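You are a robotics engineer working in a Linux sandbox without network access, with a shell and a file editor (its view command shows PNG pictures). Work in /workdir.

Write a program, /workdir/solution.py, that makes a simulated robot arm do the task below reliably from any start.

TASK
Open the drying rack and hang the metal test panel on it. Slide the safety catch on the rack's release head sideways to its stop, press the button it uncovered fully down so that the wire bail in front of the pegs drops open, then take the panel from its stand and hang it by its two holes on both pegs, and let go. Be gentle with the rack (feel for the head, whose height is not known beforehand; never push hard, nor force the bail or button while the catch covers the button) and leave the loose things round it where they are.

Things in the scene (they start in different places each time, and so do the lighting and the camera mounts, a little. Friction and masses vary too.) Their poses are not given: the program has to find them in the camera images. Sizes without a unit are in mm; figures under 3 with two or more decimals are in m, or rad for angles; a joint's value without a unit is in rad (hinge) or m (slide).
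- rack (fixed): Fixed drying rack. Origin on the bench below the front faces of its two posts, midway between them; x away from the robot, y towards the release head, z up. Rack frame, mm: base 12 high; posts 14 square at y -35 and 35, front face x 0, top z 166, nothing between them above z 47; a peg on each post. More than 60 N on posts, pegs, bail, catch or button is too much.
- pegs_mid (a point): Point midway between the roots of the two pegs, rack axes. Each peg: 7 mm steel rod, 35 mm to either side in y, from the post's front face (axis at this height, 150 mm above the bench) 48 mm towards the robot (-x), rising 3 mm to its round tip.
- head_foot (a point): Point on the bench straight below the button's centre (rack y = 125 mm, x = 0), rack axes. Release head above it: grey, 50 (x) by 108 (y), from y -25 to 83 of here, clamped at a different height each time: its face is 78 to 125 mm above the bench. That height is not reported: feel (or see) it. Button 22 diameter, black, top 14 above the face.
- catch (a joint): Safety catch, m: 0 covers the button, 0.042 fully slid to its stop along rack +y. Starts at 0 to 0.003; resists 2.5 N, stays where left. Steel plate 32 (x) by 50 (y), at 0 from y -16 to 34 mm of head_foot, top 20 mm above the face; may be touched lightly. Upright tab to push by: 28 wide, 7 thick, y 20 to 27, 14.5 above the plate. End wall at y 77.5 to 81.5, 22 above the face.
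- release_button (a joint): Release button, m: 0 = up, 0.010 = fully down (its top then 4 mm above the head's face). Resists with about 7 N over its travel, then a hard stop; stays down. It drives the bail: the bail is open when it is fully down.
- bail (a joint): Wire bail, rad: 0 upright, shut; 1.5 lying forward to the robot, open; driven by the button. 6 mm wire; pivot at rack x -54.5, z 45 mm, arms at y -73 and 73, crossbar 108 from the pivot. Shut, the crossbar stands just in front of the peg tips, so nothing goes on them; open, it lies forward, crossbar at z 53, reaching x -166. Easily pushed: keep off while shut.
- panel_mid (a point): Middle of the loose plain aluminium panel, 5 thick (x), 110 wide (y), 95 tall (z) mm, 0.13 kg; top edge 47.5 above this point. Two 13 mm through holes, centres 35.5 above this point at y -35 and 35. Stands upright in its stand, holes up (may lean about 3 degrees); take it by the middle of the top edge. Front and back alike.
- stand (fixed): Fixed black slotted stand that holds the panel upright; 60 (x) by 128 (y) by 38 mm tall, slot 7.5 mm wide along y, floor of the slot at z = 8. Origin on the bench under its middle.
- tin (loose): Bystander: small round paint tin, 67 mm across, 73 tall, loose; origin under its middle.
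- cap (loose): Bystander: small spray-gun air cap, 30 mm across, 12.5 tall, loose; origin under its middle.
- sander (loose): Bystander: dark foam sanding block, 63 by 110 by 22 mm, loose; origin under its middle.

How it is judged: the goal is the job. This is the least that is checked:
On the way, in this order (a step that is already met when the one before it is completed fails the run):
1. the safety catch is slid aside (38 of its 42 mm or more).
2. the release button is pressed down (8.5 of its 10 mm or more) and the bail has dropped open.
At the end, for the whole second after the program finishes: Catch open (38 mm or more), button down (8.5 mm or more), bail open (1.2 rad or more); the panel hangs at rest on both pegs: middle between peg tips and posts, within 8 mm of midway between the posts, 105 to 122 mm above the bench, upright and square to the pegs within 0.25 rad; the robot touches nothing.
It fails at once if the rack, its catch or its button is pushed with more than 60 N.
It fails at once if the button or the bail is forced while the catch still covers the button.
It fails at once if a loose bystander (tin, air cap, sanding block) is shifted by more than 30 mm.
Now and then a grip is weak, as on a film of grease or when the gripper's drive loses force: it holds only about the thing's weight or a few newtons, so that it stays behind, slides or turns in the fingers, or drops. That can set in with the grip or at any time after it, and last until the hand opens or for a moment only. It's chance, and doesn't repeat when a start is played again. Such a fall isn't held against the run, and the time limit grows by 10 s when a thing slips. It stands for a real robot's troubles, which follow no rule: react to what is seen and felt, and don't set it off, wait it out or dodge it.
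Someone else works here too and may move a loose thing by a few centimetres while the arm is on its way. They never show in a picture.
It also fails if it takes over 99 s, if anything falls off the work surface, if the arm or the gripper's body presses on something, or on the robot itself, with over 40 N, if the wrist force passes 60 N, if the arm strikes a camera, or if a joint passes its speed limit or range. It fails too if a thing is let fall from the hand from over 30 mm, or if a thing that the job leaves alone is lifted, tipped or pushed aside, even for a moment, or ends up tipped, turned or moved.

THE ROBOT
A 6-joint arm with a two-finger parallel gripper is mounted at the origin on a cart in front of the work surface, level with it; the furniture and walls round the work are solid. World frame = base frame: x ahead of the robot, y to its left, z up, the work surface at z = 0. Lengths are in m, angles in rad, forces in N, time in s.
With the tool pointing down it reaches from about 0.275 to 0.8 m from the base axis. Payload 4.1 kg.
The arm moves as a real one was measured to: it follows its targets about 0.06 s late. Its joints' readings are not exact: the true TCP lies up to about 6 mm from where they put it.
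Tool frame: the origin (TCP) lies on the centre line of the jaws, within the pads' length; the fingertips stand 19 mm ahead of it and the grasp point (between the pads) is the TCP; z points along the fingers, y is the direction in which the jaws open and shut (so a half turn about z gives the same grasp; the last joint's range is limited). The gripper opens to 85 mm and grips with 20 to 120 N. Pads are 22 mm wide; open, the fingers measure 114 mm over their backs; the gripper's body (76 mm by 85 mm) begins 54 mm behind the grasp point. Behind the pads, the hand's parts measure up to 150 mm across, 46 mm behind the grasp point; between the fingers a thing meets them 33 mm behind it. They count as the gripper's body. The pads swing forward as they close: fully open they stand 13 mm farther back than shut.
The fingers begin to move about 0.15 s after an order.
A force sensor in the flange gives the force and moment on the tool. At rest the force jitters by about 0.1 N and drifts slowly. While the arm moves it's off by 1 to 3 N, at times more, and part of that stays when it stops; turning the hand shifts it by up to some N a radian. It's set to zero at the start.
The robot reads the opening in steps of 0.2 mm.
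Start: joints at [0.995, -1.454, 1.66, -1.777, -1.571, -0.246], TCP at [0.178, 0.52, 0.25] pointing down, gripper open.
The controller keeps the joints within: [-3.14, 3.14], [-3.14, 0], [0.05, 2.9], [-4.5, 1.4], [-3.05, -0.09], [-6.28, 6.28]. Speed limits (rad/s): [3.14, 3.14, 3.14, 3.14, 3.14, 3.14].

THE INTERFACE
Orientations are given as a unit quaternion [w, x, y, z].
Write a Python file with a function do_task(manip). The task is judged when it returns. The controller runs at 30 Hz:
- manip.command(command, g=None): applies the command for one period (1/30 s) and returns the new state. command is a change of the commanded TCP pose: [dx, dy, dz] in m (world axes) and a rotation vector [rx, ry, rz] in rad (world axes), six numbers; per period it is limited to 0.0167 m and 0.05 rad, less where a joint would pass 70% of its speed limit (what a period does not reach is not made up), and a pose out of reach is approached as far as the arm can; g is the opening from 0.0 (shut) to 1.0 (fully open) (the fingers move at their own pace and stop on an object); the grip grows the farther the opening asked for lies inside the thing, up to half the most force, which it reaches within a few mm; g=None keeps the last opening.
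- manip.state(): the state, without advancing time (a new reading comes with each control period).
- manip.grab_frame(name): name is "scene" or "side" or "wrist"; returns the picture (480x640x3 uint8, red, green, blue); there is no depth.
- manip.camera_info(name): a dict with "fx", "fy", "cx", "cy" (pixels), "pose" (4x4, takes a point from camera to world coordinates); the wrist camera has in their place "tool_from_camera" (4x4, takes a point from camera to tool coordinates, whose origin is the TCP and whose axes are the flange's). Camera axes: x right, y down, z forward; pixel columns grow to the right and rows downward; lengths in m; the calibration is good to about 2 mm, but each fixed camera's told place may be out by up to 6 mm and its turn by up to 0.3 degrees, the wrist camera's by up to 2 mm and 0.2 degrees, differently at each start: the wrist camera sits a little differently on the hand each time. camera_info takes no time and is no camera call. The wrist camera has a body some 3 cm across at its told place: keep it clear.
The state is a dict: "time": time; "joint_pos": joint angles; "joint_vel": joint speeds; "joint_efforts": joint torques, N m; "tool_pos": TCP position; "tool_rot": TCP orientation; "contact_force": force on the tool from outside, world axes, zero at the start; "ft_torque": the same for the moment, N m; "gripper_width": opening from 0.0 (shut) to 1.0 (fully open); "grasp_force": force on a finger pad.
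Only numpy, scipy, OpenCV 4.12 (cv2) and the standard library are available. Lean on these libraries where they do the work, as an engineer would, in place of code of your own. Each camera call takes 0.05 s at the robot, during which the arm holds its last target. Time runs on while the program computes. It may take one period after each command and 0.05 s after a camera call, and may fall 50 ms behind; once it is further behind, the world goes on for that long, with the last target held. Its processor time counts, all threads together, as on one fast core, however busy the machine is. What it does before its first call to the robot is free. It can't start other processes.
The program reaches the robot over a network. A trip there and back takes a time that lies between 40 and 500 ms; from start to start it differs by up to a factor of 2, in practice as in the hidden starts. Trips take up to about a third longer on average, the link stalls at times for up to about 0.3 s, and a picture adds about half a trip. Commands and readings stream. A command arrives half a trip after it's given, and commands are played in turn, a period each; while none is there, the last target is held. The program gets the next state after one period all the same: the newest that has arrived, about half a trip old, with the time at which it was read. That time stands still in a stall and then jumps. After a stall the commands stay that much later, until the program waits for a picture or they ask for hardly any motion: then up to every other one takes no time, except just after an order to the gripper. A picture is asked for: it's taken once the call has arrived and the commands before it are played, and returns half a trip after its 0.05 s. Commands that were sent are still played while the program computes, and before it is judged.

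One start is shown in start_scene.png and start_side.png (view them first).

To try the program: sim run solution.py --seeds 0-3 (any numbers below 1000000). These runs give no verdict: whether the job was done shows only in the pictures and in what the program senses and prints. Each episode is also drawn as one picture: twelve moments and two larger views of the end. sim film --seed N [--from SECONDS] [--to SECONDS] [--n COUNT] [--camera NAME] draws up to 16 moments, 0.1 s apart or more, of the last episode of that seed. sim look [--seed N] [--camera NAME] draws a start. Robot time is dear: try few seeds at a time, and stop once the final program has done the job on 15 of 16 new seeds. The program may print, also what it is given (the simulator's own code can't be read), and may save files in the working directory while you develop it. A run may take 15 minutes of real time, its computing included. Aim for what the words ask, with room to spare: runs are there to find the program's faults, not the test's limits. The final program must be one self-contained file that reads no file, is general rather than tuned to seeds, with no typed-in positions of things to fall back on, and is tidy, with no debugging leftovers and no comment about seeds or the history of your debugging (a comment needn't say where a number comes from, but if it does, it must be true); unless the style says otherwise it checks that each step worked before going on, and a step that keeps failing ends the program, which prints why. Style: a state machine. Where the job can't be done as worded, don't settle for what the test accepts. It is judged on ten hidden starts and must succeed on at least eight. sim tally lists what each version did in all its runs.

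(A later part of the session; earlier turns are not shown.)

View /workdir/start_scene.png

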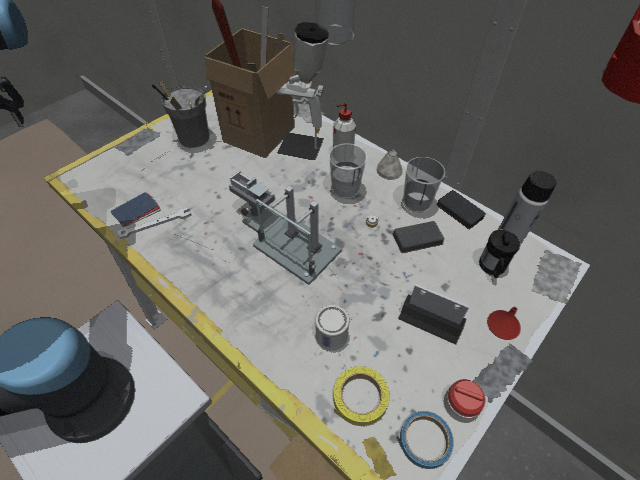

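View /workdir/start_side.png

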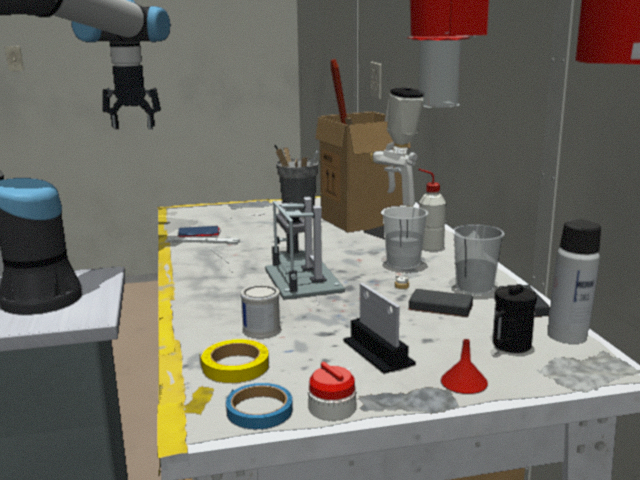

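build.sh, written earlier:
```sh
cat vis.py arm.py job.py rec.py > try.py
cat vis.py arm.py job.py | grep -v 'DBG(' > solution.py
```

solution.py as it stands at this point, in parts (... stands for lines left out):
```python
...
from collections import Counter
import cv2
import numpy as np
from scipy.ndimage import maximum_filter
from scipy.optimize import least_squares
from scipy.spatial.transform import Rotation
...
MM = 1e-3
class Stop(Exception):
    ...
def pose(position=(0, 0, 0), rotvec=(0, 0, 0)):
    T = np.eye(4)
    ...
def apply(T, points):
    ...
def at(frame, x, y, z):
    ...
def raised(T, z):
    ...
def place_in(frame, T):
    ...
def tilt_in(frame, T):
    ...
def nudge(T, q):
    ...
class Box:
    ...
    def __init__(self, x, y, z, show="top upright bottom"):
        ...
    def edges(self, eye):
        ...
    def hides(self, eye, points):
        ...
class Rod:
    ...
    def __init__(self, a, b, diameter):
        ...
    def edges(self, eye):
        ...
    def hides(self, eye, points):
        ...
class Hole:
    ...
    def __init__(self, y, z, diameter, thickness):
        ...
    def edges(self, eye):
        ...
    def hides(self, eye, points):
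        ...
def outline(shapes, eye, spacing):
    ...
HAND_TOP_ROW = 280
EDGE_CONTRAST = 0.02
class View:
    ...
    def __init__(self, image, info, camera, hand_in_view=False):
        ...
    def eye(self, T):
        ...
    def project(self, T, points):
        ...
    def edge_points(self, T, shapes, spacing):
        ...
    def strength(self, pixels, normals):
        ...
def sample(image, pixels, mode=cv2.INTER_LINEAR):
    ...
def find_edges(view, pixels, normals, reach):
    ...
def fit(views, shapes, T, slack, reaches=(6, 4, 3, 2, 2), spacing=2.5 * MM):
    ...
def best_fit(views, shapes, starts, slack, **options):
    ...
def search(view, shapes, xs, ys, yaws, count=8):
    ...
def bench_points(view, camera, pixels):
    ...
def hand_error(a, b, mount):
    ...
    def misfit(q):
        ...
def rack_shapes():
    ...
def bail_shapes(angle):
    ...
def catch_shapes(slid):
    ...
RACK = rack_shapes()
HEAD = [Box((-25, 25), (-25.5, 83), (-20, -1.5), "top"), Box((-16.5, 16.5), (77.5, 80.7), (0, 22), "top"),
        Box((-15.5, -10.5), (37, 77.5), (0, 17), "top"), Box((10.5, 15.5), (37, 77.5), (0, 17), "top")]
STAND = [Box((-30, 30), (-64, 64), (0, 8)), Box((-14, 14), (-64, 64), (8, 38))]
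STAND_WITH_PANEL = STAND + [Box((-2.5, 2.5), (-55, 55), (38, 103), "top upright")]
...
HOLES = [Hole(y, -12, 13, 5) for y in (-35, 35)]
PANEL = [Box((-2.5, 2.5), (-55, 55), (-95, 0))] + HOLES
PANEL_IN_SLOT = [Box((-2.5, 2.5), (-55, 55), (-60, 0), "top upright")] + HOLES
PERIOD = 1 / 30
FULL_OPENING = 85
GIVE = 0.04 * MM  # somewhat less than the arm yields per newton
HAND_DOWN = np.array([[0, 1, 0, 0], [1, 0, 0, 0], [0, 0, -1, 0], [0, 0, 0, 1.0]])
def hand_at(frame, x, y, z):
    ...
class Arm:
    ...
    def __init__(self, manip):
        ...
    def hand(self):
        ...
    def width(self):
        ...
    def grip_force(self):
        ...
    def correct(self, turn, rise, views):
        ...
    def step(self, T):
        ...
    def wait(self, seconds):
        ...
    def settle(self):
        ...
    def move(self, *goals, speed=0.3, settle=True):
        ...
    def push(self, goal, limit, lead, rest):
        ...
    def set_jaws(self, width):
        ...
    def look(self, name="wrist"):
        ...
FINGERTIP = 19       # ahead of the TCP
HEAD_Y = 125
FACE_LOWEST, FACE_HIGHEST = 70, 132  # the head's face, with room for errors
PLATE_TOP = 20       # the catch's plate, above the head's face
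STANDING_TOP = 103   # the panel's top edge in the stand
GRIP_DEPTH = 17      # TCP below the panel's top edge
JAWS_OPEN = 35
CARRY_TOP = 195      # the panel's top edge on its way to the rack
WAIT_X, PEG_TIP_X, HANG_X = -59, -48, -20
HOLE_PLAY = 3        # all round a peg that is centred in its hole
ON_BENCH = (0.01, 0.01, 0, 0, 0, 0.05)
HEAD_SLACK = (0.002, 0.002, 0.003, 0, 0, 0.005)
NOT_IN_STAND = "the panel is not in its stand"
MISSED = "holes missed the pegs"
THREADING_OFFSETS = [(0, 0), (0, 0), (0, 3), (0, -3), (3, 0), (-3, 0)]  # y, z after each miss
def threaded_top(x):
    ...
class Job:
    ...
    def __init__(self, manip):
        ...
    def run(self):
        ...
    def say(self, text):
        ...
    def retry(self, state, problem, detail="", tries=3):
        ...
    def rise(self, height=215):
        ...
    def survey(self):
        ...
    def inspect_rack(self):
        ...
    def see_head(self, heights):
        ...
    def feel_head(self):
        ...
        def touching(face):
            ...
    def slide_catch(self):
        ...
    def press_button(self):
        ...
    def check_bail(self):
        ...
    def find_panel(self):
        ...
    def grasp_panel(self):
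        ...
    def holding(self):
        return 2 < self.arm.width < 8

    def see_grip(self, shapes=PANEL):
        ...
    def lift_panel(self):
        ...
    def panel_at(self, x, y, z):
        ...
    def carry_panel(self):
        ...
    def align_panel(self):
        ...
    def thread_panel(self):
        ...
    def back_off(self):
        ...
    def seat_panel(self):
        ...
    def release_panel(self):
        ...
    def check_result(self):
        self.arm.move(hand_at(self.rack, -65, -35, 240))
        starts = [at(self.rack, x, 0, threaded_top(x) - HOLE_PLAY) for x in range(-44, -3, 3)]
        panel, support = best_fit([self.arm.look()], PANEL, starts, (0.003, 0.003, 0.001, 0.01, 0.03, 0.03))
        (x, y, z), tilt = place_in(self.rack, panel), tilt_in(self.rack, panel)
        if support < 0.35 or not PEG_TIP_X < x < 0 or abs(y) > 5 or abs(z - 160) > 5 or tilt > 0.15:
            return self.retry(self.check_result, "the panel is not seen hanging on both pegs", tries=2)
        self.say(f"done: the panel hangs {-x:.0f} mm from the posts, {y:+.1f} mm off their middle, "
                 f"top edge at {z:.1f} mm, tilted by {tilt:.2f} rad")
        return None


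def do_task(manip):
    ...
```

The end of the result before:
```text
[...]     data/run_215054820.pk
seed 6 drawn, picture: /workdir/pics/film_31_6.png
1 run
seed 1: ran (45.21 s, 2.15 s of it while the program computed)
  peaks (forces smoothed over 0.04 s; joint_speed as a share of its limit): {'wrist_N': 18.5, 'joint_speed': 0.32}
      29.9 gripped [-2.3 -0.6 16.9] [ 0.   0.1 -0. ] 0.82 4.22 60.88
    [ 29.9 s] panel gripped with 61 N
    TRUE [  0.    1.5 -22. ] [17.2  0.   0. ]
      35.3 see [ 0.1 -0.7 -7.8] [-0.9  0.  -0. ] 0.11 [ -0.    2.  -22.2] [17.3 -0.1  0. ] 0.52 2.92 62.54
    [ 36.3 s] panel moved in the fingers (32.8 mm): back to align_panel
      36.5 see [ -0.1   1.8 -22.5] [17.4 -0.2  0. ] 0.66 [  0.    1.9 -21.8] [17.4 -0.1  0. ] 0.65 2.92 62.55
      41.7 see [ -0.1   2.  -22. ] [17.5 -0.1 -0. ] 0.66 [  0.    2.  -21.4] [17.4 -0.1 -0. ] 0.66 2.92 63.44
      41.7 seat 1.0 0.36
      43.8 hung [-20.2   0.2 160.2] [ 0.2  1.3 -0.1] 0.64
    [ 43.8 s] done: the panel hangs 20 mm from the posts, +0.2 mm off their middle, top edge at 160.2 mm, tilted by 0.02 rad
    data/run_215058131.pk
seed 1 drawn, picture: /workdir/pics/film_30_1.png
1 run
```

```bash
cd /workdir; sed -i 's/return 2 < self.arm.width < 8/return 1 < self.arm.width < 8/; s/if support < 0.35 or not PEG_TIP_X/if support < 0.42 or not PEG_TIP_X/' job.py; sh build.sh; awk 'length>120' solution.py; sed -n '/the things, as/,$p' solution.py
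```

```bash
cd /workdir; sim run solution.py --seeds 100-107 | grep -v printed
```

```text
# ---------------------------------------------------------------- the things, as their edges show in pictures

def rack_shapes():
    shapes = [Box((-78, 46), (-88, 88), (0, 12), "top"), Box((-40, 39), (88, 160), (0, 12), "top"),
              Box((3, 11), (-28, 28), (37, 47), "")]
    for y in (-35, 35):
        shapes += [Box((-8, 22), (y - 13, y + 13), (12, 15), "top"),
                   Box((0.3, 13.7), (y - 6.7, y + 6.7), (15, 165), "upright"),
                   Box((0.7, 13.3), (y - 6.3, y + 6.3), (165, 165.6), "top"),
                   Box((-2.5, 0), (y - 7.5, y + 7.5), (143, 157), ""),
                   Rod((-4, y, 150.25), (-44, y, 152.8), 7)]
    return shapes


def bail_shapes(angle):
    x, z = -54.5 - 108 * np.sin(angle), 45 + 108 * np.cos(angle)
    return [Rod((x, -73, z), (x, 73, z), 6)] + [Rod((-54.5, y, 45), (x, y, z), 6) for y in (-73, 73)]


def catch_shapes(slid):
    """The catch, slid by so many mm, from the point of the head's face under the button."""
    return [Box((-16, 16), (slid - 16, slid + 34), (17, 20), "top"),
            Box((-14, 14), (slid + 20, slid + 27), (20, 33.5), "top")]


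RACK = rack_shapes()
HEAD = [Box((-25, 25), (-25.5, 83), (-20, -1.5), "top"), Box((-16.5, 16.5), (77.5, 80.7), (0, 22), "top"),
        Box((-15.5, -10.5), (37, 77.5), (0, 17), "top"), Box((10.5, 15.5), (37, 77.5), (0, 17), "top")]
STAND = [Box((-30, 30), (-64, 64), (0, 8)), Box((-14, 14), (-64, 64), (8, 38))]
STAND_WITH_PANEL = STAND + [Box((-2.5, 2.5), (-55, 55), (38, 103), "top upright")]
# The panel's own frame lies in the middle of its top edge.
HOLES = [Hole(y, -12, 13, 5) for y in (-35, 35)]
PANEL = [Box((-2.5, 2.5), (-55, 55), (-95, 0))] + HOLES
PANEL_IN_SLOT = [Box((-2.5, 2.5), (-55, 55), (-60, 0), "top upright")] + HOLES


# ---------------------------------------------------------------- the arm

PERIOD = 1 / 30
FULL_OPENING = 85
GIVE = 0.04 * MM  # somewhat less than the arm yields per newton
HAND_DOWN = np.array([[0, 1, 0, 0], [1, 0, 0, 0], [0, 0, -1, 0], [0, 0, 0, 1.0]])


def hand_at(frame, x, y, z):
    """Hand pose at x, y, z mm of the frame: pointing down, jaws along its x, camera to its +y side."""
    return at(frame, x, y, z) @ HAND_DOWN


class Arm:
    """Moves, guarded pushes and pictures, in hand poses corrected for the errors of the joints' readings."""

    def __init__(self, manip):
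        self.manip = manip
        self.state = manip.state()
        self.mount = manip.camera_info("wrist")["tool_from_camera"]
        self.turn, self.lift = np.eye(4), np.eye(4)
        self.opening = 1.0
        self.target = self.hand

    @property
    def hand(self):
        turn = Rotation.from_quat(np.roll(self.state["tool_rot"], -1))
        return self.lift @ pose(self.state["tool_pos"], turn.as_rotvec()) @ self.turn

    @property
    def width(self):
        return self.state["gripper_width"] * FULL_OPENING

    @property
    def grip_force(self):
        return self.state["grasp_force"]

    def correct(self, turn, rise, views):
        """Take a measured error of the readings into account, in these wrist views too."""
        lift = pose((0, 0, rise))
        self.turn, self.lift = self.turn @ turn, lift @ self.lift
        self.target = lift @ self.target @ turn
        for view in views:
            view.camera = lift @ view.camera @ np.linalg.inv(self.mount) @ turn @ self.mount

    def step(self, T):
        turn = cv2.Rodrigues(T[:3, :3] @ self.target[:3, :3].T)[0].ravel()
        self.state = self.manip.command(np.r_[T[:3, 3] - self.target[:3, 3], turn], self.opening)
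        self.target = T

    def wait(self, seconds):
        """Hold still, and return the mean force over that time."""
        forces = []
        for _ in range(round(seconds / PERIOD)):
            self.step(self.target)
            forces.append(self.state["contact_force"])
        return np.mean(forces, axis=0)

    def settle(self):
        """Wait until the readings show the arm at rest at its target."""
        for _ in range(round(2 / PERIOD)):
            off = np.linalg.norm(place_in(self.target, self.hand))
            if off < 0.6 and np.abs(self.state["joint_vel"]).max() < 0.012:
                return
            self.step(self.target)
        if off > 4:
            raise Stop(f"the arm stays {off:.0f} mm from its target")

    def move(self, *goals, speed=0.3, settle=True):
        """Move through the goals in straight lines."""
        for goal in goals:
            start = self.target
            shift = goal[:3, 3] - start[:3, 3]
            turn = cv2.Rodrigues(goal[:3, :3] @ start[:3, :3].T)[0].ravel()
            length, angle = np.linalg.norm(shift), np.linalg.norm(turn)
            seconds = max(1.5 * length / speed, 1.5 * angle, np.sqrt(6 * length / 1.5), np.sqrt(angle), 0.1)
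            for u in np.linspace(0, 1, int(seconds / PERIOD) + 2)[1:]:
                u = u * u * (3 - 2 * u)
                T = pose(start[:3, 3] + u * shift, u * turn)
                T[:3, :3] = T[:3, :3] @ start[:3, :3]
                self.step(T)
        if settle:
            self.settle()

    def push(self, goal, limit, lead, rest):
        """Creep to the goal. True if stopped short: by a force limit N away from rest, or by lack of progress.

        The target stays within lead mm of the newest reading, which bounds the overshoot however slow the link.
        """
        start = self.target
        shift = goal[:3, 3] - start[:3, 3]
        length = np.linalg.norm(shift)
        direction, sent = shift / length, 0.0
        farthest, progress_time = 0.0, self.state["time"]
        while self.state["time"] < progress_time + 3:
            reached = (self.hand[:3, 3] - start[:3, 3]) @ direction
            force = np.linalg.norm(self.state["contact_force"] - rest)
            if force > limit:
                return True
            if sent > length - 1e-6 and reached > length - 0.3 * MM - 3 * force * GIVE:
                return False
            if reached > farthest + 0.2 * MM:
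                farthest, progress_time = reached, self.state["time"]
            sent += np.clip(min(reached + lead * MM + force * GIVE, length) - sent, 0, lead * MM / 4)
            self.step(pose(sent * direction) @ start)
        return True

    def set_jaws(self, width):
        """Order an opening in mm, and wait until the fingers are there or have stopped on something."""
        self.opening = width / FULL_OPENING
        for _ in range(round(2.5 / PERIOD)):
            before = self.width
            self.step(self.target)
            squeezing = width < self.width and self.grip_force > 0.5 and abs(self.width - before) < 0.1
            if abs(self.width - width) < 0.7 or squeezing:
                break

    def look(self, name="wrist"):
        image, info = self.manip.grab_frame(name), self.manip.camera_info(name)
        self.state = self.manip.state()
        if name == "wrist":
            return View(image, info, self.hand @ self.mount, hand_in_view=True)
        return View(image, info, info["pose"])


# ---------------------------------------------------------------- the job (lengths in mm)

FINGERTIP = 19       # ahead of the TCP
HEAD_Y = 125
FACE_LOWEST, FACE_HIGHEST = 70, 132  # the head's face, with room for errors
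PLATE_TOP = 20       # the catch's plate, above the head's face
STANDING_TOP = 103   # the panel's top edge in the stand
GRIP_DEPTH = 17      # TCP below the panel's top edge
JAWS_OPEN = 35
CARRY_TOP = 195      # the panel's top edge on its way to the rack
WAIT_X, PEG_TIP_X, HANG_X = -59, -48, -20
HOLE_PLAY = 3        # all round a peg that is centred in its hole
ON_BENCH = (0.01, 0.01, 0, 0, 0, 0.05)
HEAD_SLACK = (0.002, 0.002, 0.003, 0, 0, 0.005)
NOT_IN_STAND = "the panel is not in its stand"
MISSED = "holes missed the pegs"
THREADING_OFFSETS = [(0, 0), (0, 0), (0, 3), (0, -3), (3, 0), (-3, 0)]  # y, z after each miss


def threaded_top(x):
    """Height of the panel's top edge when its holes are centred on the pegs at this x."""
    return 150 + 3 * x / PEG_TIP_X + 12


class Job:
    """The state machine: each state is a method that does one step, checks it and returns the next state."""

    def __init__(self, manip):
        self.arm = Arm(manip)
        self.failures = Counter()
        self.rack = self.stand = None
        self.head_views = []
        self.head = None       # the head's face under the button, as seen
        self.felt_head = None  # the same, at the height where the fingertips felt it
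        self.panel = None      # the panel in its stand
        self.gripped = None    # the panel in the hand's frame, when the jaws closed
        self.held = None       # the same, when last seen

    def run(self):
        state = self.survey
        while state:
            state = state()

    def say(self, text):
        print(f"[{self.arm.state['time']:5.1f} s] {text}")

    def retry(self, state, problem, detail="", tries=3):
        self.failures[problem] += 1
        text = f"{problem} {detail}".strip()
        if self.failures[problem] >= tries:
            raise Stop(f"{text}, {tries} times")
        self.say(f"{text}: back to {state.__name__}")
        return state

    def rise(self, height=215):
        """Lift the hand straight up to where it clears everything on the rack."""
        up = height - self.arm.target[2, 3] / MM
        if up > 0:
            self.arm.move(raised(self.arm.target, up), settle=False)

    # -- the rack

    def survey(self):
        view = self.arm.look("scene")
        grid = np.arange(0.35, 0.75, 0.007), np.arange(-0.55, 0.4, 0.007), np.arange(-0.7, 0.71, 0.1)
        (self.rack, rack_support), (self.stand, stand_support) = (
            best_fit([view], shapes, search(view, shapes, *grid), ON_BENCH, reaches=(4, 3, 2, 2), spacing=5 * MM)
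            for shapes in (RACK + bail_shapes(0), STAND_WITH_PANEL))
        if min(rack_support, stand_support) < 0.25:
            return self.retry(self.survey, "rack or stand not seen")
        return self.inspect_rack

    def inspect_rack(self):
        arm = self.arm
        arm.opening = 0.0
        self.rise()
        views = []
        for x, y in ((-85, 90), (-5, 90), (-40, -25)):
            arm.move(hand_at(self.rack, x, y, 225))
            views.append(arm.look())
        error = hand_error(views[0], views[1], arm.mount)
        if error is None:
            return self.retry(self.inspect_rack, "too few marks seen on the bench")
        arm.correct(*error, views)
        starts = [at(self.rack, x, y, 0) for x in (-12, -6, 0, 6, 12) for y in (-12, -6, 0, 6, 12)]
        rack, support = best_fit(views[2:], RACK + bail_shapes(0), starts, ON_BENCH, reaches=(8, 6, 4, 3, 2, 2))
        if support < 0.25:
            return self.retry(self.inspect_rack, "rack not recognised from above")
        self.rack, self.head_views = rack, views[:2]
        return self.feel_head

    def see_head(self, heights):
        return best_fit(self.head_views, HEAD + catch_shapes(1.5), [at(self.rack, 0, HEAD_Y, z) for z in heights],
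                        HEAD_SLACK, reaches=(6, 4, 3, 2, 2))

    def feel_head(self):
        """Touch the catch's plate lightly. The pictures tell where to slow down, and then where the catch lies."""
        arm = self.arm

        def touching(face):
            return hand_at(self.rack, 0, HEAD_Y, face + PLATE_TOP + FINGERTIP)

        expected = place_in(self.rack, self.see_head(range(FACE_LOWEST, FACE_HIGHEST, 3))[0])[2]
        arm.move(hand_at(self.rack, 0, HEAD_Y, 215), touching(max(FACE_HIGHEST, expected + 8)))
        touched = (arm.push(touching(expected + 5), 6, 2, arm.wait(0.2))
                   or arm.push(touching(FACE_LOWEST - 3), 3.5, 0.7, arm.wait(0.2)))
        face = place_in(self.rack, arm.hand)[2] - PLATE_TOP - FINGERTIP
        arm.move(touching(face + 5), settle=False)
        self.head, support = self.see_head((face - 3, face, face + 3))
        higher = face - place_in(self.rack, self.head)[2]
        if not touched or support < 0.35 or abs(higher) > 5:
            return self.retry(self.inspect_rack, "head not seen where it was felt", f"({face:.1f} mm)")
        self.felt_head = at(self.head, 0, 0, higher)
        self.say(f"head's face felt at {face:.1f} mm, seen at {face - higher:.1f} mm")
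        return self.slide_catch

    def slide_catch(self):
        arm = self.arm
        height = PLATE_TOP + FINGERTIP + 5
        arm.move(hand_at(self.felt_head, 0, 0, height))
        rest = arm.wait(0.2)
        stopped = (arm.push(hand_at(self.felt_head, 0, 46, height), 12, 3, rest)
                   or arm.push(hand_at(self.felt_head, 0, 57, height), 9, 0.8, rest))
        arm.move(hand_at(self.felt_head, 0, 0, height + 10))
        catch, support = best_fit([arm.look()], catch_shapes(0), [at(self.head, 0, y, 0) for y in range(0, 44, 2)],
                                  (0.001, 0.002, 0, 0, 0, 0), reaches=(4, 3, 2))
        slid = place_in(self.head, catch)[1]
        if not stopped or support < 0.3 or slid < 39:
            return self.retry(self.slide_catch, "catch not at its stop", f"({slid:.1f} mm)")
        self.say(f"catch at its stop, seen slid by {slid:.1f} mm")
        return self.press_button

    def press_button(self):
        arm = self.arm
        arm.move(hand_at(self.felt_head, 0, 0, FINGERTIP + 17))
        rest = arm.wait(0.2)
        stopped = (arm.push(hand_at(self.felt_head, 0, 0, FINGERTIP + 6), 14, 1.5, rest)
                   or arm.push(hand_at(self.felt_head, 0, 0, FINGERTIP + 1), 13, 0.5, rest))
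        pressed = 14 + FINGERTIP - place_in(self.felt_head, arm.hand)[2]
        if not stopped or pressed < 9.2:
            return self.retry(self.press_button, "button not fully down", f"({pressed:.1f} mm)")
        self.say(f"button down by {pressed:.1f} mm")
        return self.check_bail

    def check_bail(self):
        arm = self.arm
        self.rise()
        arm.move(hand_at(self.rack, -60, -25, 225))
        view = arm.look()
        support = {angle: fit([view], bail_shapes(angle), self.rack, (0.001, 0.001, 0.001, 0, 0, 0), (3, 2))[1]
                   for angle in (0, 1.5)}
        if support[1.5] < support[0]:
            arm.move(hand_at(self.rack, 0, HEAD_Y, 215))
            return self.retry(self.press_button, "bail still shut")
        self.say("bail open")
        return self.find_panel

    # -- the panel

    def find_panel(self):
        arm = self.arm
        arm.opening = JAWS_OPEN / FULL_OPENING
        self.rise()
        views = []
        for x in (-65, 15):
            arm.move(hand_at(self.stand, x, -40, 205))
            views.append(arm.look())
        starts = [at(self.stand, x, y, 0) for x in (-12, -6, 0, 6, 12) for y in (-10, 0, 10)]
        stand, stand_support = best_fit(views, STAND + [Box((-5, 5), (-60, 60), (38, STANDING_TOP), "")], starts,
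                                        ON_BENCH, reaches=(10, 8, 6, 4, 3, 2, 2), spacing=4 * MM)
        starts = [at(at(stand, 0, y, 23) @ pose(rotvec=(0, lean, 0)), 0, 0, STANDING_TOP - 23)
                  for lean in (-0.05, 0, 0.05) for y in range(-30, 31, 6)]
        self.panel, panel_support = best_fit(views, PANEL_IN_SLOT, starts, (0.002, 0.004, 0.002, 0.01, 0.03, 0.02))
        if stand_support < 0.25:
            return self.retry(self.find_panel, "stand not recognised from above")
        self.stand = stand
        if panel_support < 0.35:
            return self.retry(self.find_panel, NOT_IN_STAND, tries=2)
        return self.grasp_panel

    def grasp_panel(self):
        arm = self.arm
        top = at(self.stand, 0, place_in(self.stand, self.panel)[1], STANDING_TOP)
        arm.move(hand_at(top, 0, 0, FINGERTIP + 6))
        if arm.push(hand_at(top, 0, 0, FINGERTIP - 6), 6, 2, arm.wait(0.2)):
            return self.retry(self.find_panel, "fingers met something over the stand")
        arm.move(hand_at(top, 0, 0, -GRIP_DEPTH))
        arm.set_jaws(0)
        if not self.holding():
            arm.set_jaws(JAWS_OPEN)
            return self.retry(self.find_panel, NOT_IN_STAND, tries=2)
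        starts = [at(top, x, y, 0) for x in (-2, 0, 2) for y in range(-30, 31, 3)]
        panel, support = best_fit([arm.look()], PANEL_IN_SLOT, starts, (0.002, 0.002, 0, 0, 0.003, 0.01),
                                  spacing=1.5 * MM)
        self.gripped = self.held = np.linalg.inv(arm.hand) @ panel
        if support < 0.3 or abs(place_in(top, panel)[1]) > 6:
            arm.set_jaws(JAWS_OPEN)
            return self.retry(self.find_panel, "panel not gripped by its middle", tries=4)
        self.say(f"panel gripped with {arm.grip_force:.0f} N")
        return self.lift_panel

    def holding(self):
        return 1 < self.arm.width < 8

    def see_grip(self, shapes=PANEL):
        """See how the panel sits between the pads now. Returns how far its holes have moved, or None if it is gone."""
        view, hand = self.arm.look(), self.arm.hand
        if not self.holding():
            return None
        slack = (0.0002, 0.004, 0.004, 0.05, 0.002, 0.002)
        panel, support = fit([view], shapes, hand @ self.held, slack, spacing=1.5 * MM)
        pads = at(hand @ self.gripped, 0, 0, -GRIP_DEPTH)
        starts = [at(pads @ pose(rotvec=(roll, 0, 0)), 0, 0, GRIP_DEPTH - down)
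                  for roll in np.arange(-0.5, 0.51, 0.1) for down in (0, 8, 16, 24, 32)]
        other, other_support = best_fit([view], shapes, starts, slack, spacing=1.5 * MM)
        if other_support > support + 0.05:
            panel, support = other, other_support
        before, self.held = self.held, np.linalg.inv(hand) @ panel
        holes = np.array([(0, -35, -12), (0, 35, -12)]) * MM
        return np.linalg.norm(apply(self.held, holes) - apply(before, holes), axis=1).max() / MM

    def lift_panel(self):
        """Check that the panel comes along while the slot still guides it."""
        arm = self.arm
        gripping = arm.target
        arm.move(raised(gripping, 20), speed=0.1)
        slipped = self.see_grip(PANEL_IN_SLOT)
        if slipped is None or slipped > 3 or arm.grip_force < 25:
            arm.push(gripping, 5, 1.5, arm.wait(0.1))
            arm.set_jaws(JAWS_OPEN)
            return self.retry(self.find_panel, "grip not firm on lifting", tries=4)
        return self.carry_panel

    def panel_at(self, x, y, z):
        """The hand pose that puts the panel square to the pegs, with the middle of its top edge at this place."""
        return at(self.rack, x, y, z) @ np.linalg.inv(self.held)

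    def carry_panel(self):
        arm = self.arm
        arm.move(raised(arm.target, CARRY_TOP - (arm.target @ self.held)[2, 3] / MM),
                 self.panel_at(-75, -125, CARRY_TOP), self.panel_at(WAIT_X, 0, CARRY_TOP),
                 self.panel_at(WAIT_X, 0, threaded_top(PEG_TIP_X)))
        return self.align_panel

    def align_panel(self):
        slipped = self.see_grip()
        if slipped is None:
            return self.retry(self.find_panel, "panel lost on the way")
        dy, dz = THREADING_OFFSETS[self.failures[MISSED]]
        self.arm.move(self.panel_at(WAIT_X + 3, dy, threaded_top(PEG_TIP_X) + dz))
        if slipped > 2:
            return self.retry(self.align_panel, "panel moved in the fingers", f"({slipped:.1f} mm)", tries=10)
        return self.thread_panel

    def thread_panel(self):
        arm = self.arm
        dy, dz = THREADING_OFFSETS[self.failures[MISSED]]
        rest = arm.wait(0.2)
        if (arm.push(self.panel_at(-41, dy, threaded_top(-41) + dz), 6, 2, rest)
                or arm.push(self.panel_at(HANG_X, dy, threaded_top(HANG_X) + dz), 8, 3, rest)):
            return self.back_off
        return self.seat_panel

    def back_off(self):
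        arm = self.arm
        x = place_in(self.rack, arm.target @ self.held)[0]
        arm.move(pose(self.rack[:3, 0] * (WAIT_X - x) * MM) @ arm.target, speed=0.05)
        return self.retry(self.align_panel, MISSED, f"(at x {x:.0f} mm)", tries=len(THREADING_OFFSETS))

    def seat_panel(self):
        """Lower the panel until the pegs carry it. It must be felt or seen on them before it is let go."""
        arm = self.arm
        felt = arm.push(raised(arm.target, -7), 2.5, 0.6, arm.wait(0.3))
        self.see_grip()
        sag = threaded_top(HANG_X) - HOLE_PLAY - place_in(self.rack, arm.hand @ self.held)[2]
        if self.holding() and abs(sag) > (8 if felt else 3):
            return self.back_off
        return self.release_panel

    def release_panel(self):
        self.arm.set_jaws(25)
        if self.arm.width < 15:
            return self.retry(self.release_panel, "jaws did not open")
        self.rise()
        return self.check_result

    def check_result(self):
        self.arm.move(hand_at(self.rack, -65, -35, 240))
        starts = [at(self.rack, x, 0, threaded_top(x) - HOLE_PLAY) for x in range(-44, -3, 3)]
        panel, support = best_fit([self.arm.look()], PANEL, starts, (0.003, 0.003, 0.001, 0.01, 0.03, 0.03))
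        (x, y, z), tilt = place_in(self.rack, panel), tilt_in(self.rack, panel)
        if support < 0.42 or not PEG_TIP_X < x < 0 or abs(y) > 5 or abs(z - 160) > 5 or tilt > 0.15:
            return self.retry(self.check_result, "the panel is not seen hanging on both pegs", tries=2)
        self.say(f"done: the panel hangs {-x:.0f} mm from the posts, {y:+.1f} mm off their middle, "
                 f"top edge at {z:.1f} mm, tilted by {tilt:.2f} rad")
        return None


def do_task(manip):
    job = Job(manip)
    try:
        job.run()
    except Stop as reason:
        job.say(f"stopped: {reason}")
```

```text
seed 100: ran (38.31 s, 2.32 s of it while the program computed)
  peaks (forces smoothed over 0.04 s; joint_speed as a share of its limit): {'wrist_N': 15.4, 'joint_speed': 0.28}
    [ 10.4 s] head's face felt at 112.9 mm, seen at 112.7 mm
    [ 15.4 s] catch at its stop, seen slid by 41.7 mm
    [ 18.4 s] button down by 10.1 mm
    [ 20.1 s] bail open
    [ 26.7 s] panel gripped with 59 N
    [ 36.9 s] done: the panel hangs 21 mm from the posts, -0.0 mm off their middle, top edge at 160.1 mm, tilted by 0.02 rad
seed 101: ran (39.11 s, 2.25 s of it while the program computed)
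  peaks (forces smoothed over 0.04 s; joint_speed as a share of its limit): {'wrist_N': 16.64, 'joint_speed': 0.29}
    [ 10.7 s] head's face felt at 116.4 mm, seen at 116.6 mm
    [ 16.2 s] catch at its stop, seen slid by 41.5 mm
    [ 19.2 s] button down by 10.1 mm
    [ 21.0 s] bail open
    [ 27.1 s] panel gripped with 59 N
    [ 37.7 s] done: the panel hangs 21 mm from the posts, +0.1 mm off their middle, top edge at 160.2 mm, tilted by 0.02 rad
seed 102: ran (41.89 s, 2.27 s of it while the program computed)
  peaks (forces smoothed over 0.04 s; joint_speed as a share of its limit): {'wrist_N': 16.44, 'joint_speed': 0.28}
    [ 10.6 s] head's face felt at 119.9 mm, seen at 118.3 mm
    [ 16.7 s] catch at its stop, seen slid by 41.8 mm
    [ 20.2 s] button down by 10.1 mm
    [ 22.1 s] bail open
    [ 28.8 s] panel gripped with 61 N
    [ 40.5 s] done: the panel hangs 21 mm from the posts, +0.2 mm off their middle, top edge at 160.4 mm, tilted by 0.03 rad
seed 103: ran (40.42 s, 2.28 s of it while the program computed)
  peaks (forces smoothed over 0.04 s; joint_speed as a share of its limit): {'wrist_N': 19.8, 'joint_speed': 0.34}
    [ 12.4 s] head's face felt at 89.8 mm, seen at 89.9 mm
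    [ 18.1 s] catch at its stop, seen slid by 42.0 mm
    [ 21.2 s] button down by 10.1 mm
    [ 23.1 s] bail open
    [ 29.1 s] panel gripped with 60 N
    [ 39.0 s] done: the panel hangs 20 mm from the posts, +0.3 mm off their middle, top edge at 159.9 mm, tilted by 0.02 rad
seed 104: ran (39.29 s, 2.27 s of it while the program computed)
  peaks (forces smoothed over 0.04 s; joint_speed as a share of its limit): {'wrist_N': 15.23, 'joint_speed': 0.24}
    [ 10.9 s] head's face felt at 110.0 mm, seen at 110.7 mm
    [ 16.0 s] catch at its stop, seen slid by 41.9 mm
    [ 19.2 s] button down by 10.1 mm
    [ 21.0 s] bail open
    [ 27.4 s] panel gripped with 60 N
    [ 37.9 s] done: the panel hangs 21 mm from the posts, +0.2 mm off their middle, top edge at 159.8 mm, tilted by 0.03 rad
seed 105: ran (42.66 s, 2.27 s of it while the program computed)
  peaks (forces smoothed over 0.04 s; joint_speed as a share of its limit): {'wrist_N': 16.58, 'joint_speed': 0.28}
    [ 10.5 s] head's face felt at 117.5 mm, seen at 117.7 mm
    [ 17.7 s] catch at its stop, seen slid by 41.9 mm
    [ 21.2 s] button down by 10.1 mm
    [ 23.2 s] bail open
    [ 30.3 s] panel gripped with 60 N
    [ 41.3 s] done: the panel hangs 20 mm from the posts, +0.1 mm off their middle, top edge at 160.2 mm, tilted by 0.02 rad
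seed 106: ran (42.59 s, 2.27 s of it while the program computed)
  peaks (forces smoothed over 0.04 s; joint_speed as a share of its limit): {'wrist_N': 17.6, 'joint_speed': 0.28}
    [ 13.5 s] head's face felt at 90.9 mm, seen at 92.1 mm
    [ 18.9 s] catch at its stop, seen slid by 42.1 mm
    [ 22.4 s] button down by 10.2 mm
    [ 24.3 s] bail open
    [ 30.6 s] panel gripped with 59 N
    [ 41.2 s] done: the panel hangs 21 mm from the posts, +0.3 mm off their middle, top edge at 160.5 mm, tilted by 0.02 rad
seed 107: ran (65.27 s, 3.42 s of it while the program computed)
  peaks (forces smoothed over 0.04 s; joint_speed as a share of its limit): {'wrist_N': 17.39, 'joint_speed': 0.31}
    [ 12.6 s] head's face felt at 96.2 mm, seen at 95.6 mm
    [ 18.6 s] catch at its stop, seen slid by 41.6 mm
    [ 21.8 s] button down by 10.1 mm
    [ 23.7 s] bail open
    [ 30.5 s] panel gripped with 43 N
    [ 34.7 s] grip not firm on lifting: back to find_panel
    [ 41.1 s] panel gripped with 14 N
    [ 45.3 s] grip not firm on lifting: back to find_panel
    [ 51.7 s] panel gripped with 60 N
    [ 63.9 s] done: the panel hangs 20 mm from the posts, +0.1 mm off their middle, top edge at 160.0 mm, tilted by 0.02 rad
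seed 100 drawn, picture: /workdir/pics/film_39_100.png
seed 101 drawn, picture: /workdir/pics/film_39_101.png
seed 102 drawn, picture: /workdir/pics/film_39_102.png
seed 103 drawn, picture: /workdir/pics/film_39_103.png
seed 104 drawn, picture: /workdir/pics/film_39_104.png
seed 105 drawn, picture: /workdir/pics/film_39_105.png
seed 106 drawn, picture: /workdir/pics/film_39_106.png
seed 107 drawn, picture: /workdir/pics/film_39_107.png
8 run
```

```bash
cd /workdir; sim film --seed 107 --from 30 --to 46 --n 16 --camera wrist; sim run solution.py --seeds 108-115 | grep -v printed
```

View /workdir/pics/film_39_107.png

```text
picture: /workdir/pics/part_0_107.png
seed 108: ran (42.55 s, 2.28 s of it while the program computed)
  peaks (forces smoothed over 0.04 s; joint_speed as a share of its limit): {'wrist_N': 16.84, 'joint_speed': 0.27}
    [ 12.0 s] head's face felt at 99.5 mm, seen at 98.4 mm
    [ 18.2 s] catch at its stop, seen slid by 41.7 mm
    [ 21.5 s] button down by 10.1 mm
    [ 23.3 s] bail open
    [ 30.1 s] panel gripped with 59 N
    [ 41.2 s] done: the panel hangs 15 mm from the posts, -3.7 mm off their middle, top edge at 160.1 mm, tilted by 0.04 rad
seed 109: ran (43.05 s, 2.27 s of it while the program computed)
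  peaks (forces smoothed over 0.04 s; joint_speed as a share of its limit): {'wrist_N': 18.18, 'joint_speed': 0.27}
    [ 14.0 s] head's face felt at 82.9 mm, seen at 82.7 mm
    [ 19.5 s] catch at its stop, seen slid by 41.6 mm
    [ 22.5 s] button down by 10.1 mm
    [ 24.3 s] bail open
    [ 30.9 s] panel gripped with 59 N
    [ 41.7 s] done: the panel hangs 20 mm from the posts, +0.1 mm off their middle, top edge at 160.0 mm, tilted by 0.02 rad
seed 110: ran (42.12 s, 2.26 s of it while the program computed)
  peaks (forces smoothed over 0.04 s; joint_speed as a share of its limit): {'wrist_N': 16.72, 'joint_speed': 0.28}
    [ 13.4 s] head's face felt at 78.4 mm, seen at 79.7 mm
    [ 19.2 s] catch at its stop, seen slid by 41.7 mm
    [ 22.3 s] button down by 10.1 mm
    [ 24.1 s] bail open
    [ 30.6 s] panel gripped with 60 N
    [ 40.7 s] done: the panel hangs 21 mm from the posts, -0.1 mm off their middle, top edge at 160.3 mm, tilted by 0.03 rad
seed 111: ran (39.21 s, 2.31 s of it while the program computed)
  peaks (forces smoothed over 0.04 s; joint_speed as a share of its limit): {'wrist_N': 18.95, 'joint_speed': 0.33}
    [ 11.0 s] head's face felt at 113.6 mm, seen at 114.5 mm
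    [ 16.3 s] catch at its stop, seen slid by 42.1 mm
    [ 19.2 s] button down by 10.1 mm
    [ 20.9 s] bail open
    [ 27.2 s] panel gripped with 59 N
    [ 37.8 s] done: the panel hangs 21 mm from the posts, +0.2 mm off their middle, top edge at 160.1 mm, tilted by 0.02 rad
seed 112: ran (43.07 s, 2.16 s of it while the program computed)
  peaks (forces smoothed over 0.04 s; joint_speed as a share of its limit): {'wrist_N': 17.07, 'joint_speed': 0.25}
    [ 11.0 s] head's face felt at 114.7 mm, seen at 114.6 mm
    [ 17.1 s] catch at its stop, seen slid by 41.6 mm
    [ 20.6 s] button down by 10.1 mm
    [ 22.5 s] bail open
    [ 29.6 s] panel gripped with 60 N
    [ 41.7 s] done: the panel hangs 20 mm from the posts, +0.2 mm off their middle, top edge at 160.6 mm, tilted by 0.02 rad
seed 113: ran (37.48 s, 2.17 s of it while the program computed)
  peaks (forces smoothed over 0.04 s; joint_speed as a share of its limit): {'wrist_N': 17.78, 'joint_speed': 0.32}
    [ 11.2 s] head's face felt at 99.7 mm, seen at 99.6 mm
    [ 15.6 s] catch at its stop, seen slid by 41.8 mm
    [ 18.2 s] button down by 10.1 mm
    [ 20.0 s] bail open
    [ 26.1 s] panel gripped with 60 N
    [ 36.1 s] done: the panel hangs 21 mm from the posts, +0.1 mm off their middle, top edge at 160.4 mm, tilted by 0.02 rad
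seed 114: ran (43.84 s, 2.12 s of it while the program computed)
  peaks (forces smoothed over 0.04 s; joint_speed as a share of its limit): {'wrist_N': 18.14, 'joint_speed': 0.3}
    [ 12.9 s] head's face felt at 97.5 mm, seen at 96.2 mm
    [ 19.6 s] catch at its stop, seen slid by 41.9 mm
    [ 23.1 s] button down by 10.1 mm
    [ 25.0 s] bail open
    [ 31.4 s] panel gripped with 60 N
    [ 42.5 s] done: the panel hangs 21 mm from the posts, +0.2 mm off their middle, top edge at 159.8 mm, tilted by 0.03 rad
seed 115: ran (42.77 s, 2.12 s of it while the program computed)
  peaks (forces smoothed over 0.04 s; joint_speed as a share of its limit): {'wrist_N': 18.21, 'joint_speed': 0.31}
    [ 11.6 s] head's face felt at 107.6 mm, seen at 105.2 mm
    [ 17.6 s] catch at its stop, seen slid by 41.7 mm
    [ 21.2 s] button down by 10.1 mm
    [ 23.0 s] bail open
    [ 30.0 s] panel gripped with 59 N
    [ 41.4 s] done: the panel hangs 21 mm from the posts, +0.1 mm off their middle, top edge at 160.3 mm, tilted by 0.02 rad
seed 108 drawn, picture: /workdir/pics/film_47_108.png
seed 109 drawn, picture: /workdir/pics/film_47_109.png
seed 110 drawn, picture: /workdir/pics/film_47_110.png
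seed 111 drawn, picture: /workdir/pics/film_47_111.png
seed 112 drawn, picture: /workdir/pics/film_47_112.png
seed 113 drawn, picture: /workdir/pics/film_47_113.png
seed 114 drawn, picture: /workdir/pics/film_47_114.png
seed 115 drawn, picture: /workdir/pics/film_47_115.png
8 run
```

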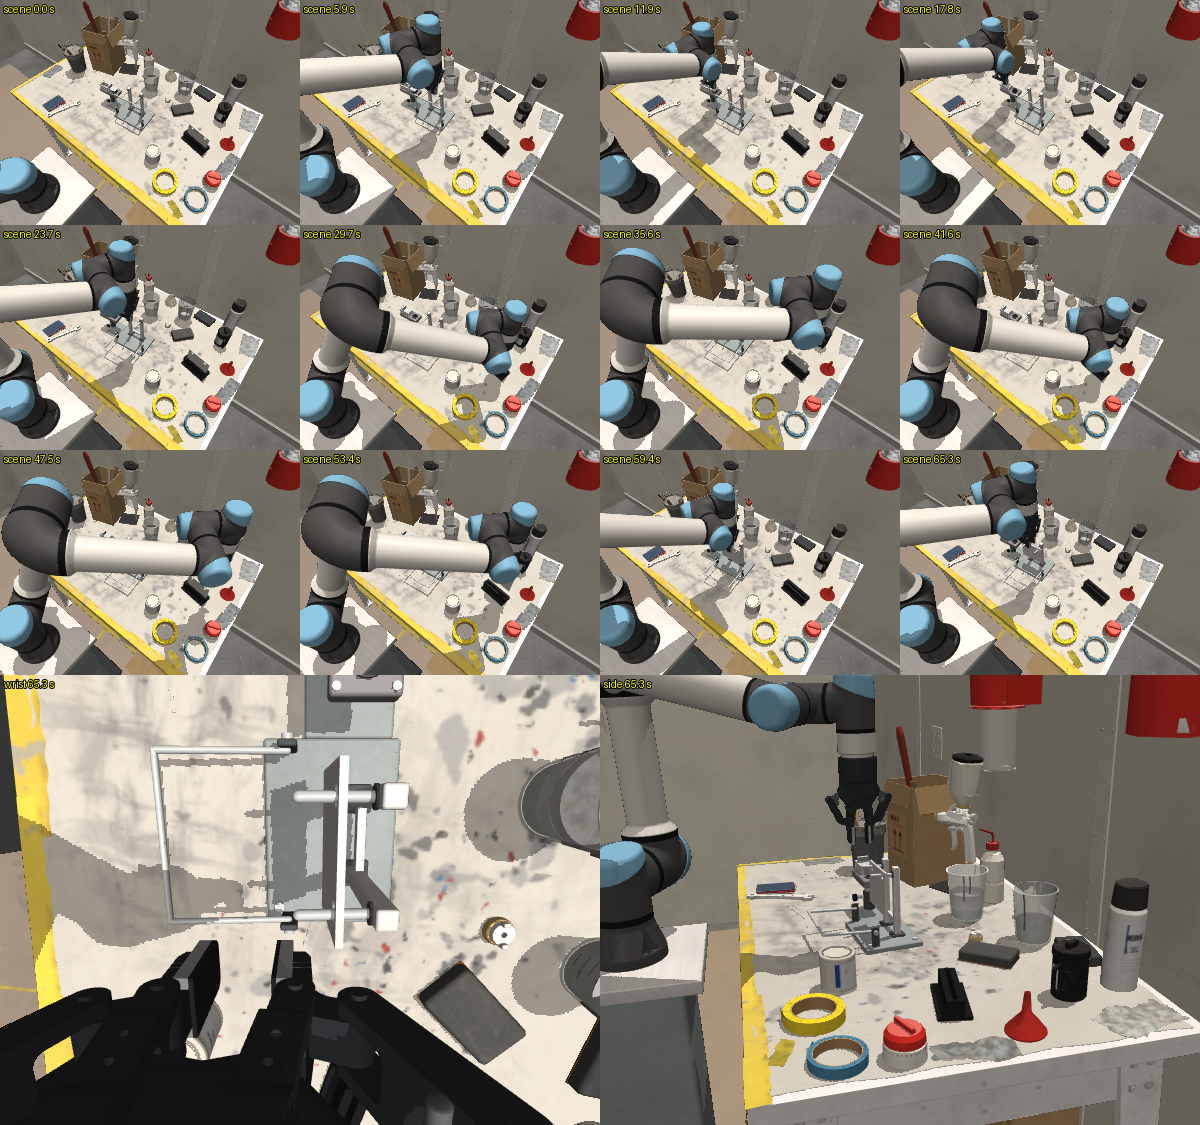

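```bash
cd /workdir; python3 -c "
import cv2,glob,numpy as np
I=[]
for s in range(100,116):
    im=cv2.imread(glob.glob(f'pics/film_*_{s}.png')[0]);a=im[675:1000,120:440].copy();cv2.putText(a,str(s),(5,25),0,.8,(0,0,255),2)
    b=np.vstack([im[40:202,120:280],im[490:653,1020:1180]]);I.append(np.hstack([a,b]))
cv2.imwrite('m.png',np.vstack([np.hstack(I[i:i+4]) for i in range(0,16,4)]))"; sim film --seed 108 --from 34 --to 42.5 --n 12 --camera wrist; sim tally solution.py; grep -nE "DBG|seed|pickle|open\(" solution.py
```

View /workdir/m.png

View /workdir/pics/part_0_107.png

```text
picture: /workdir/pics/part_1_108.png
version 1, probe0.py: 12 runs, on seeds 0-11; peak wrist force 0 N, highest fall 0 mm, largest shift of a thing to be left alone 0 mm
version 2, probe1.py: 1 runs, on seeds 0; peak wrist force 2 N, highest fall 0 mm, largest shift of a thing to be left alone 0 mm
version 3, try.py: 1 runs, on seeds 0; peak wrist force 5 N, highest fall 0 mm, largest shift of a thing to be left alone 0 mm
version 4, try.py: 1 runs, on seeds 0; peak wrist force 16 N, highest fall 0 mm, largest shift of a thing to be left alone 0 mm
version 5, try.py: 4 runs, on seeds 1-4; peak wrist force 27 N, highest fall 0 mm, largest shift of a thing to be left alone 0 mm
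version 6, try.py: 8 runs, on seeds 5-12; peak wrist force 25 N, highest fall 0 mm, largest shift of a thing to be left alone 0 mm
version 7, fa.py: 1 runs, on seeds 3; peak wrist force 20 N, highest fall 0 mm, largest shift of a thing to be left alone 0 mm
version 8, fb.py: 1 runs, on seeds 6; peak wrist force 17 N, highest fall 48 mm, largest shift of a thing to be left alone 0 mm
version 9, fb.py: 1 runs, on seeds 6; peak wrist force 17 N, highest fall 0 mm, largest shift of a thing to be left alone 0 mm
version 10, fc.py: 1 runs, on seeds 1; peak wrist force 18 N, highest fall 0 mm, largest shift of a thing to be left alone 0 mm
version 11, solution.py as it stands: 16 runs, on seeds 100-115; peak wrist force 20 N, highest fall 0 mm, largest shift of a thing to be left alone 0 mm
```

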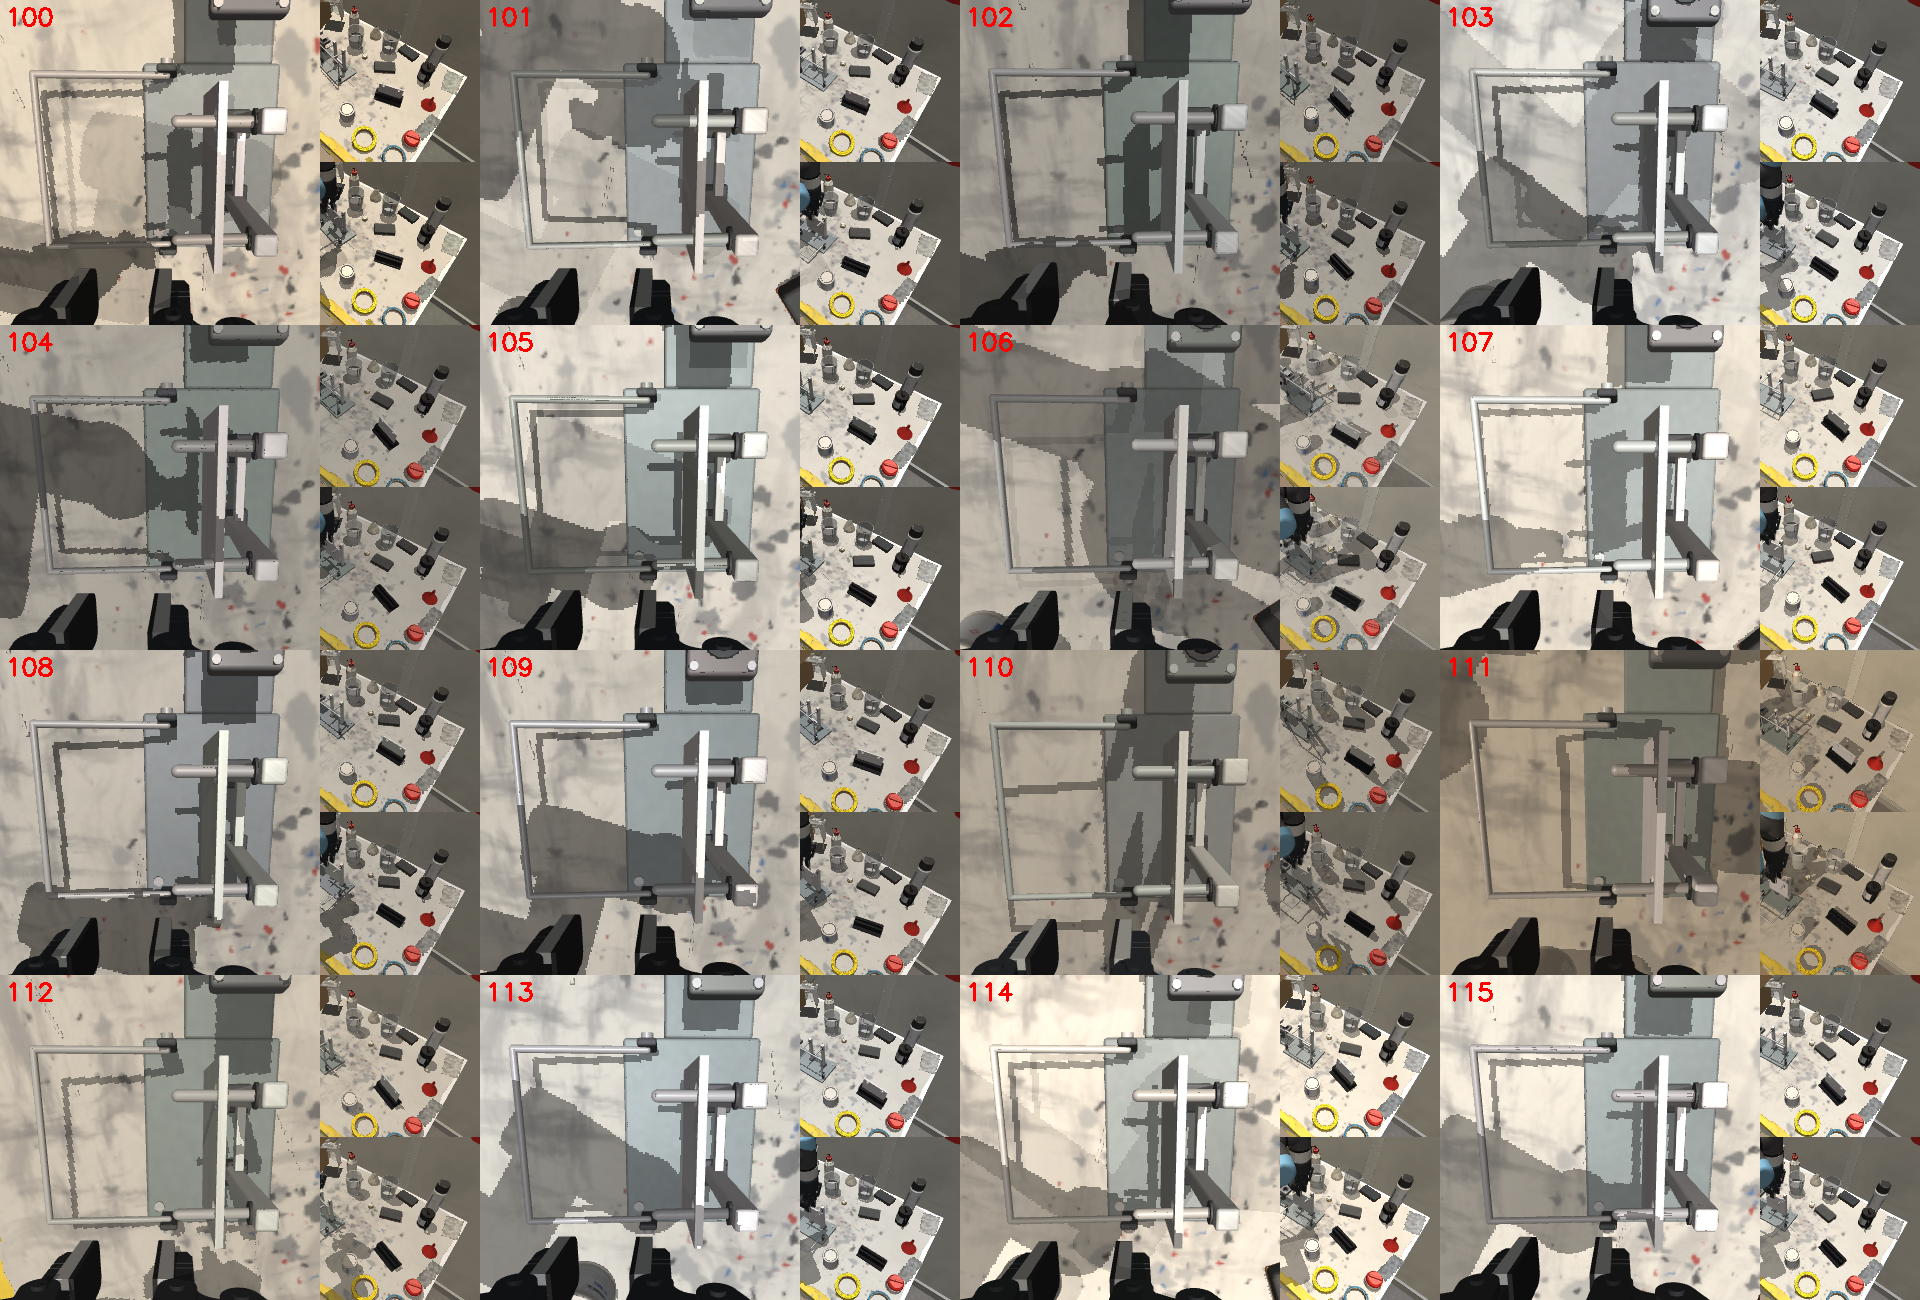

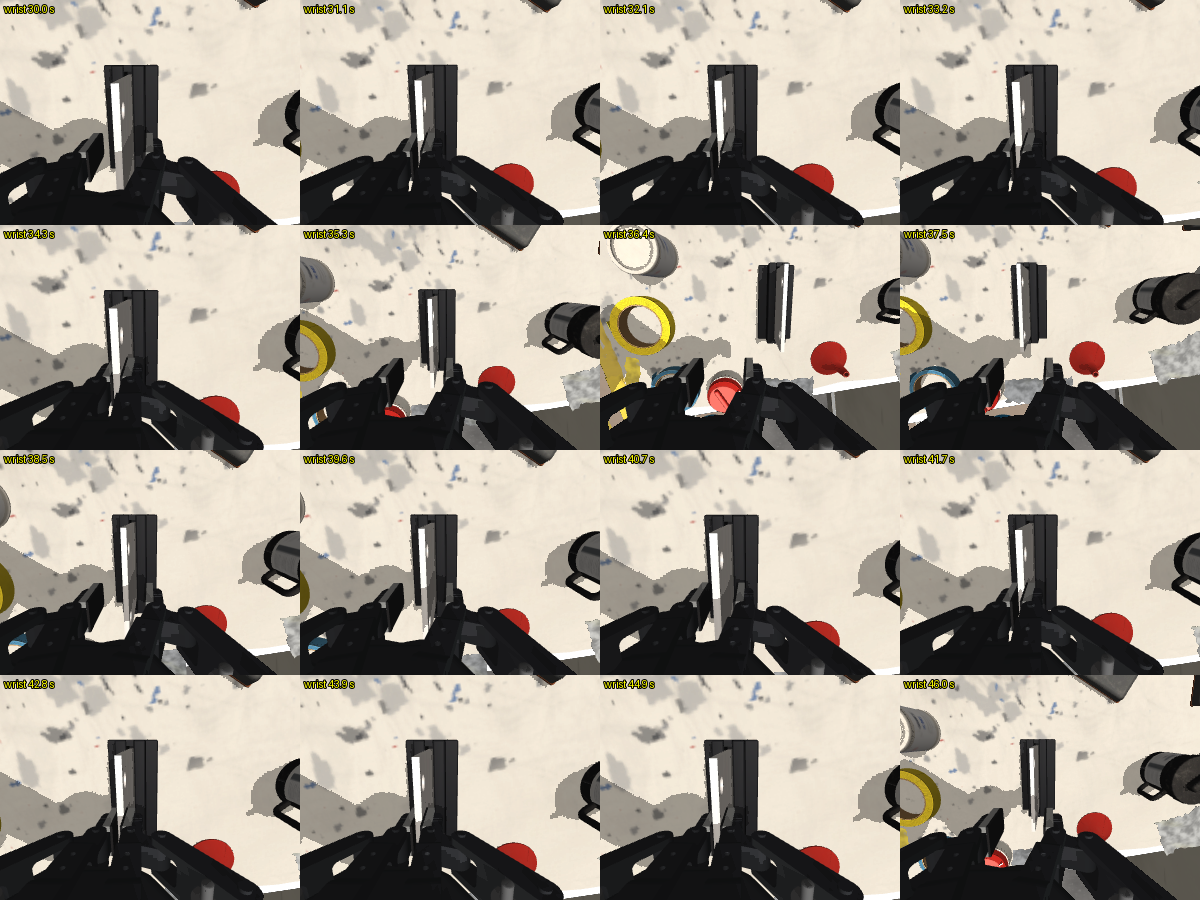

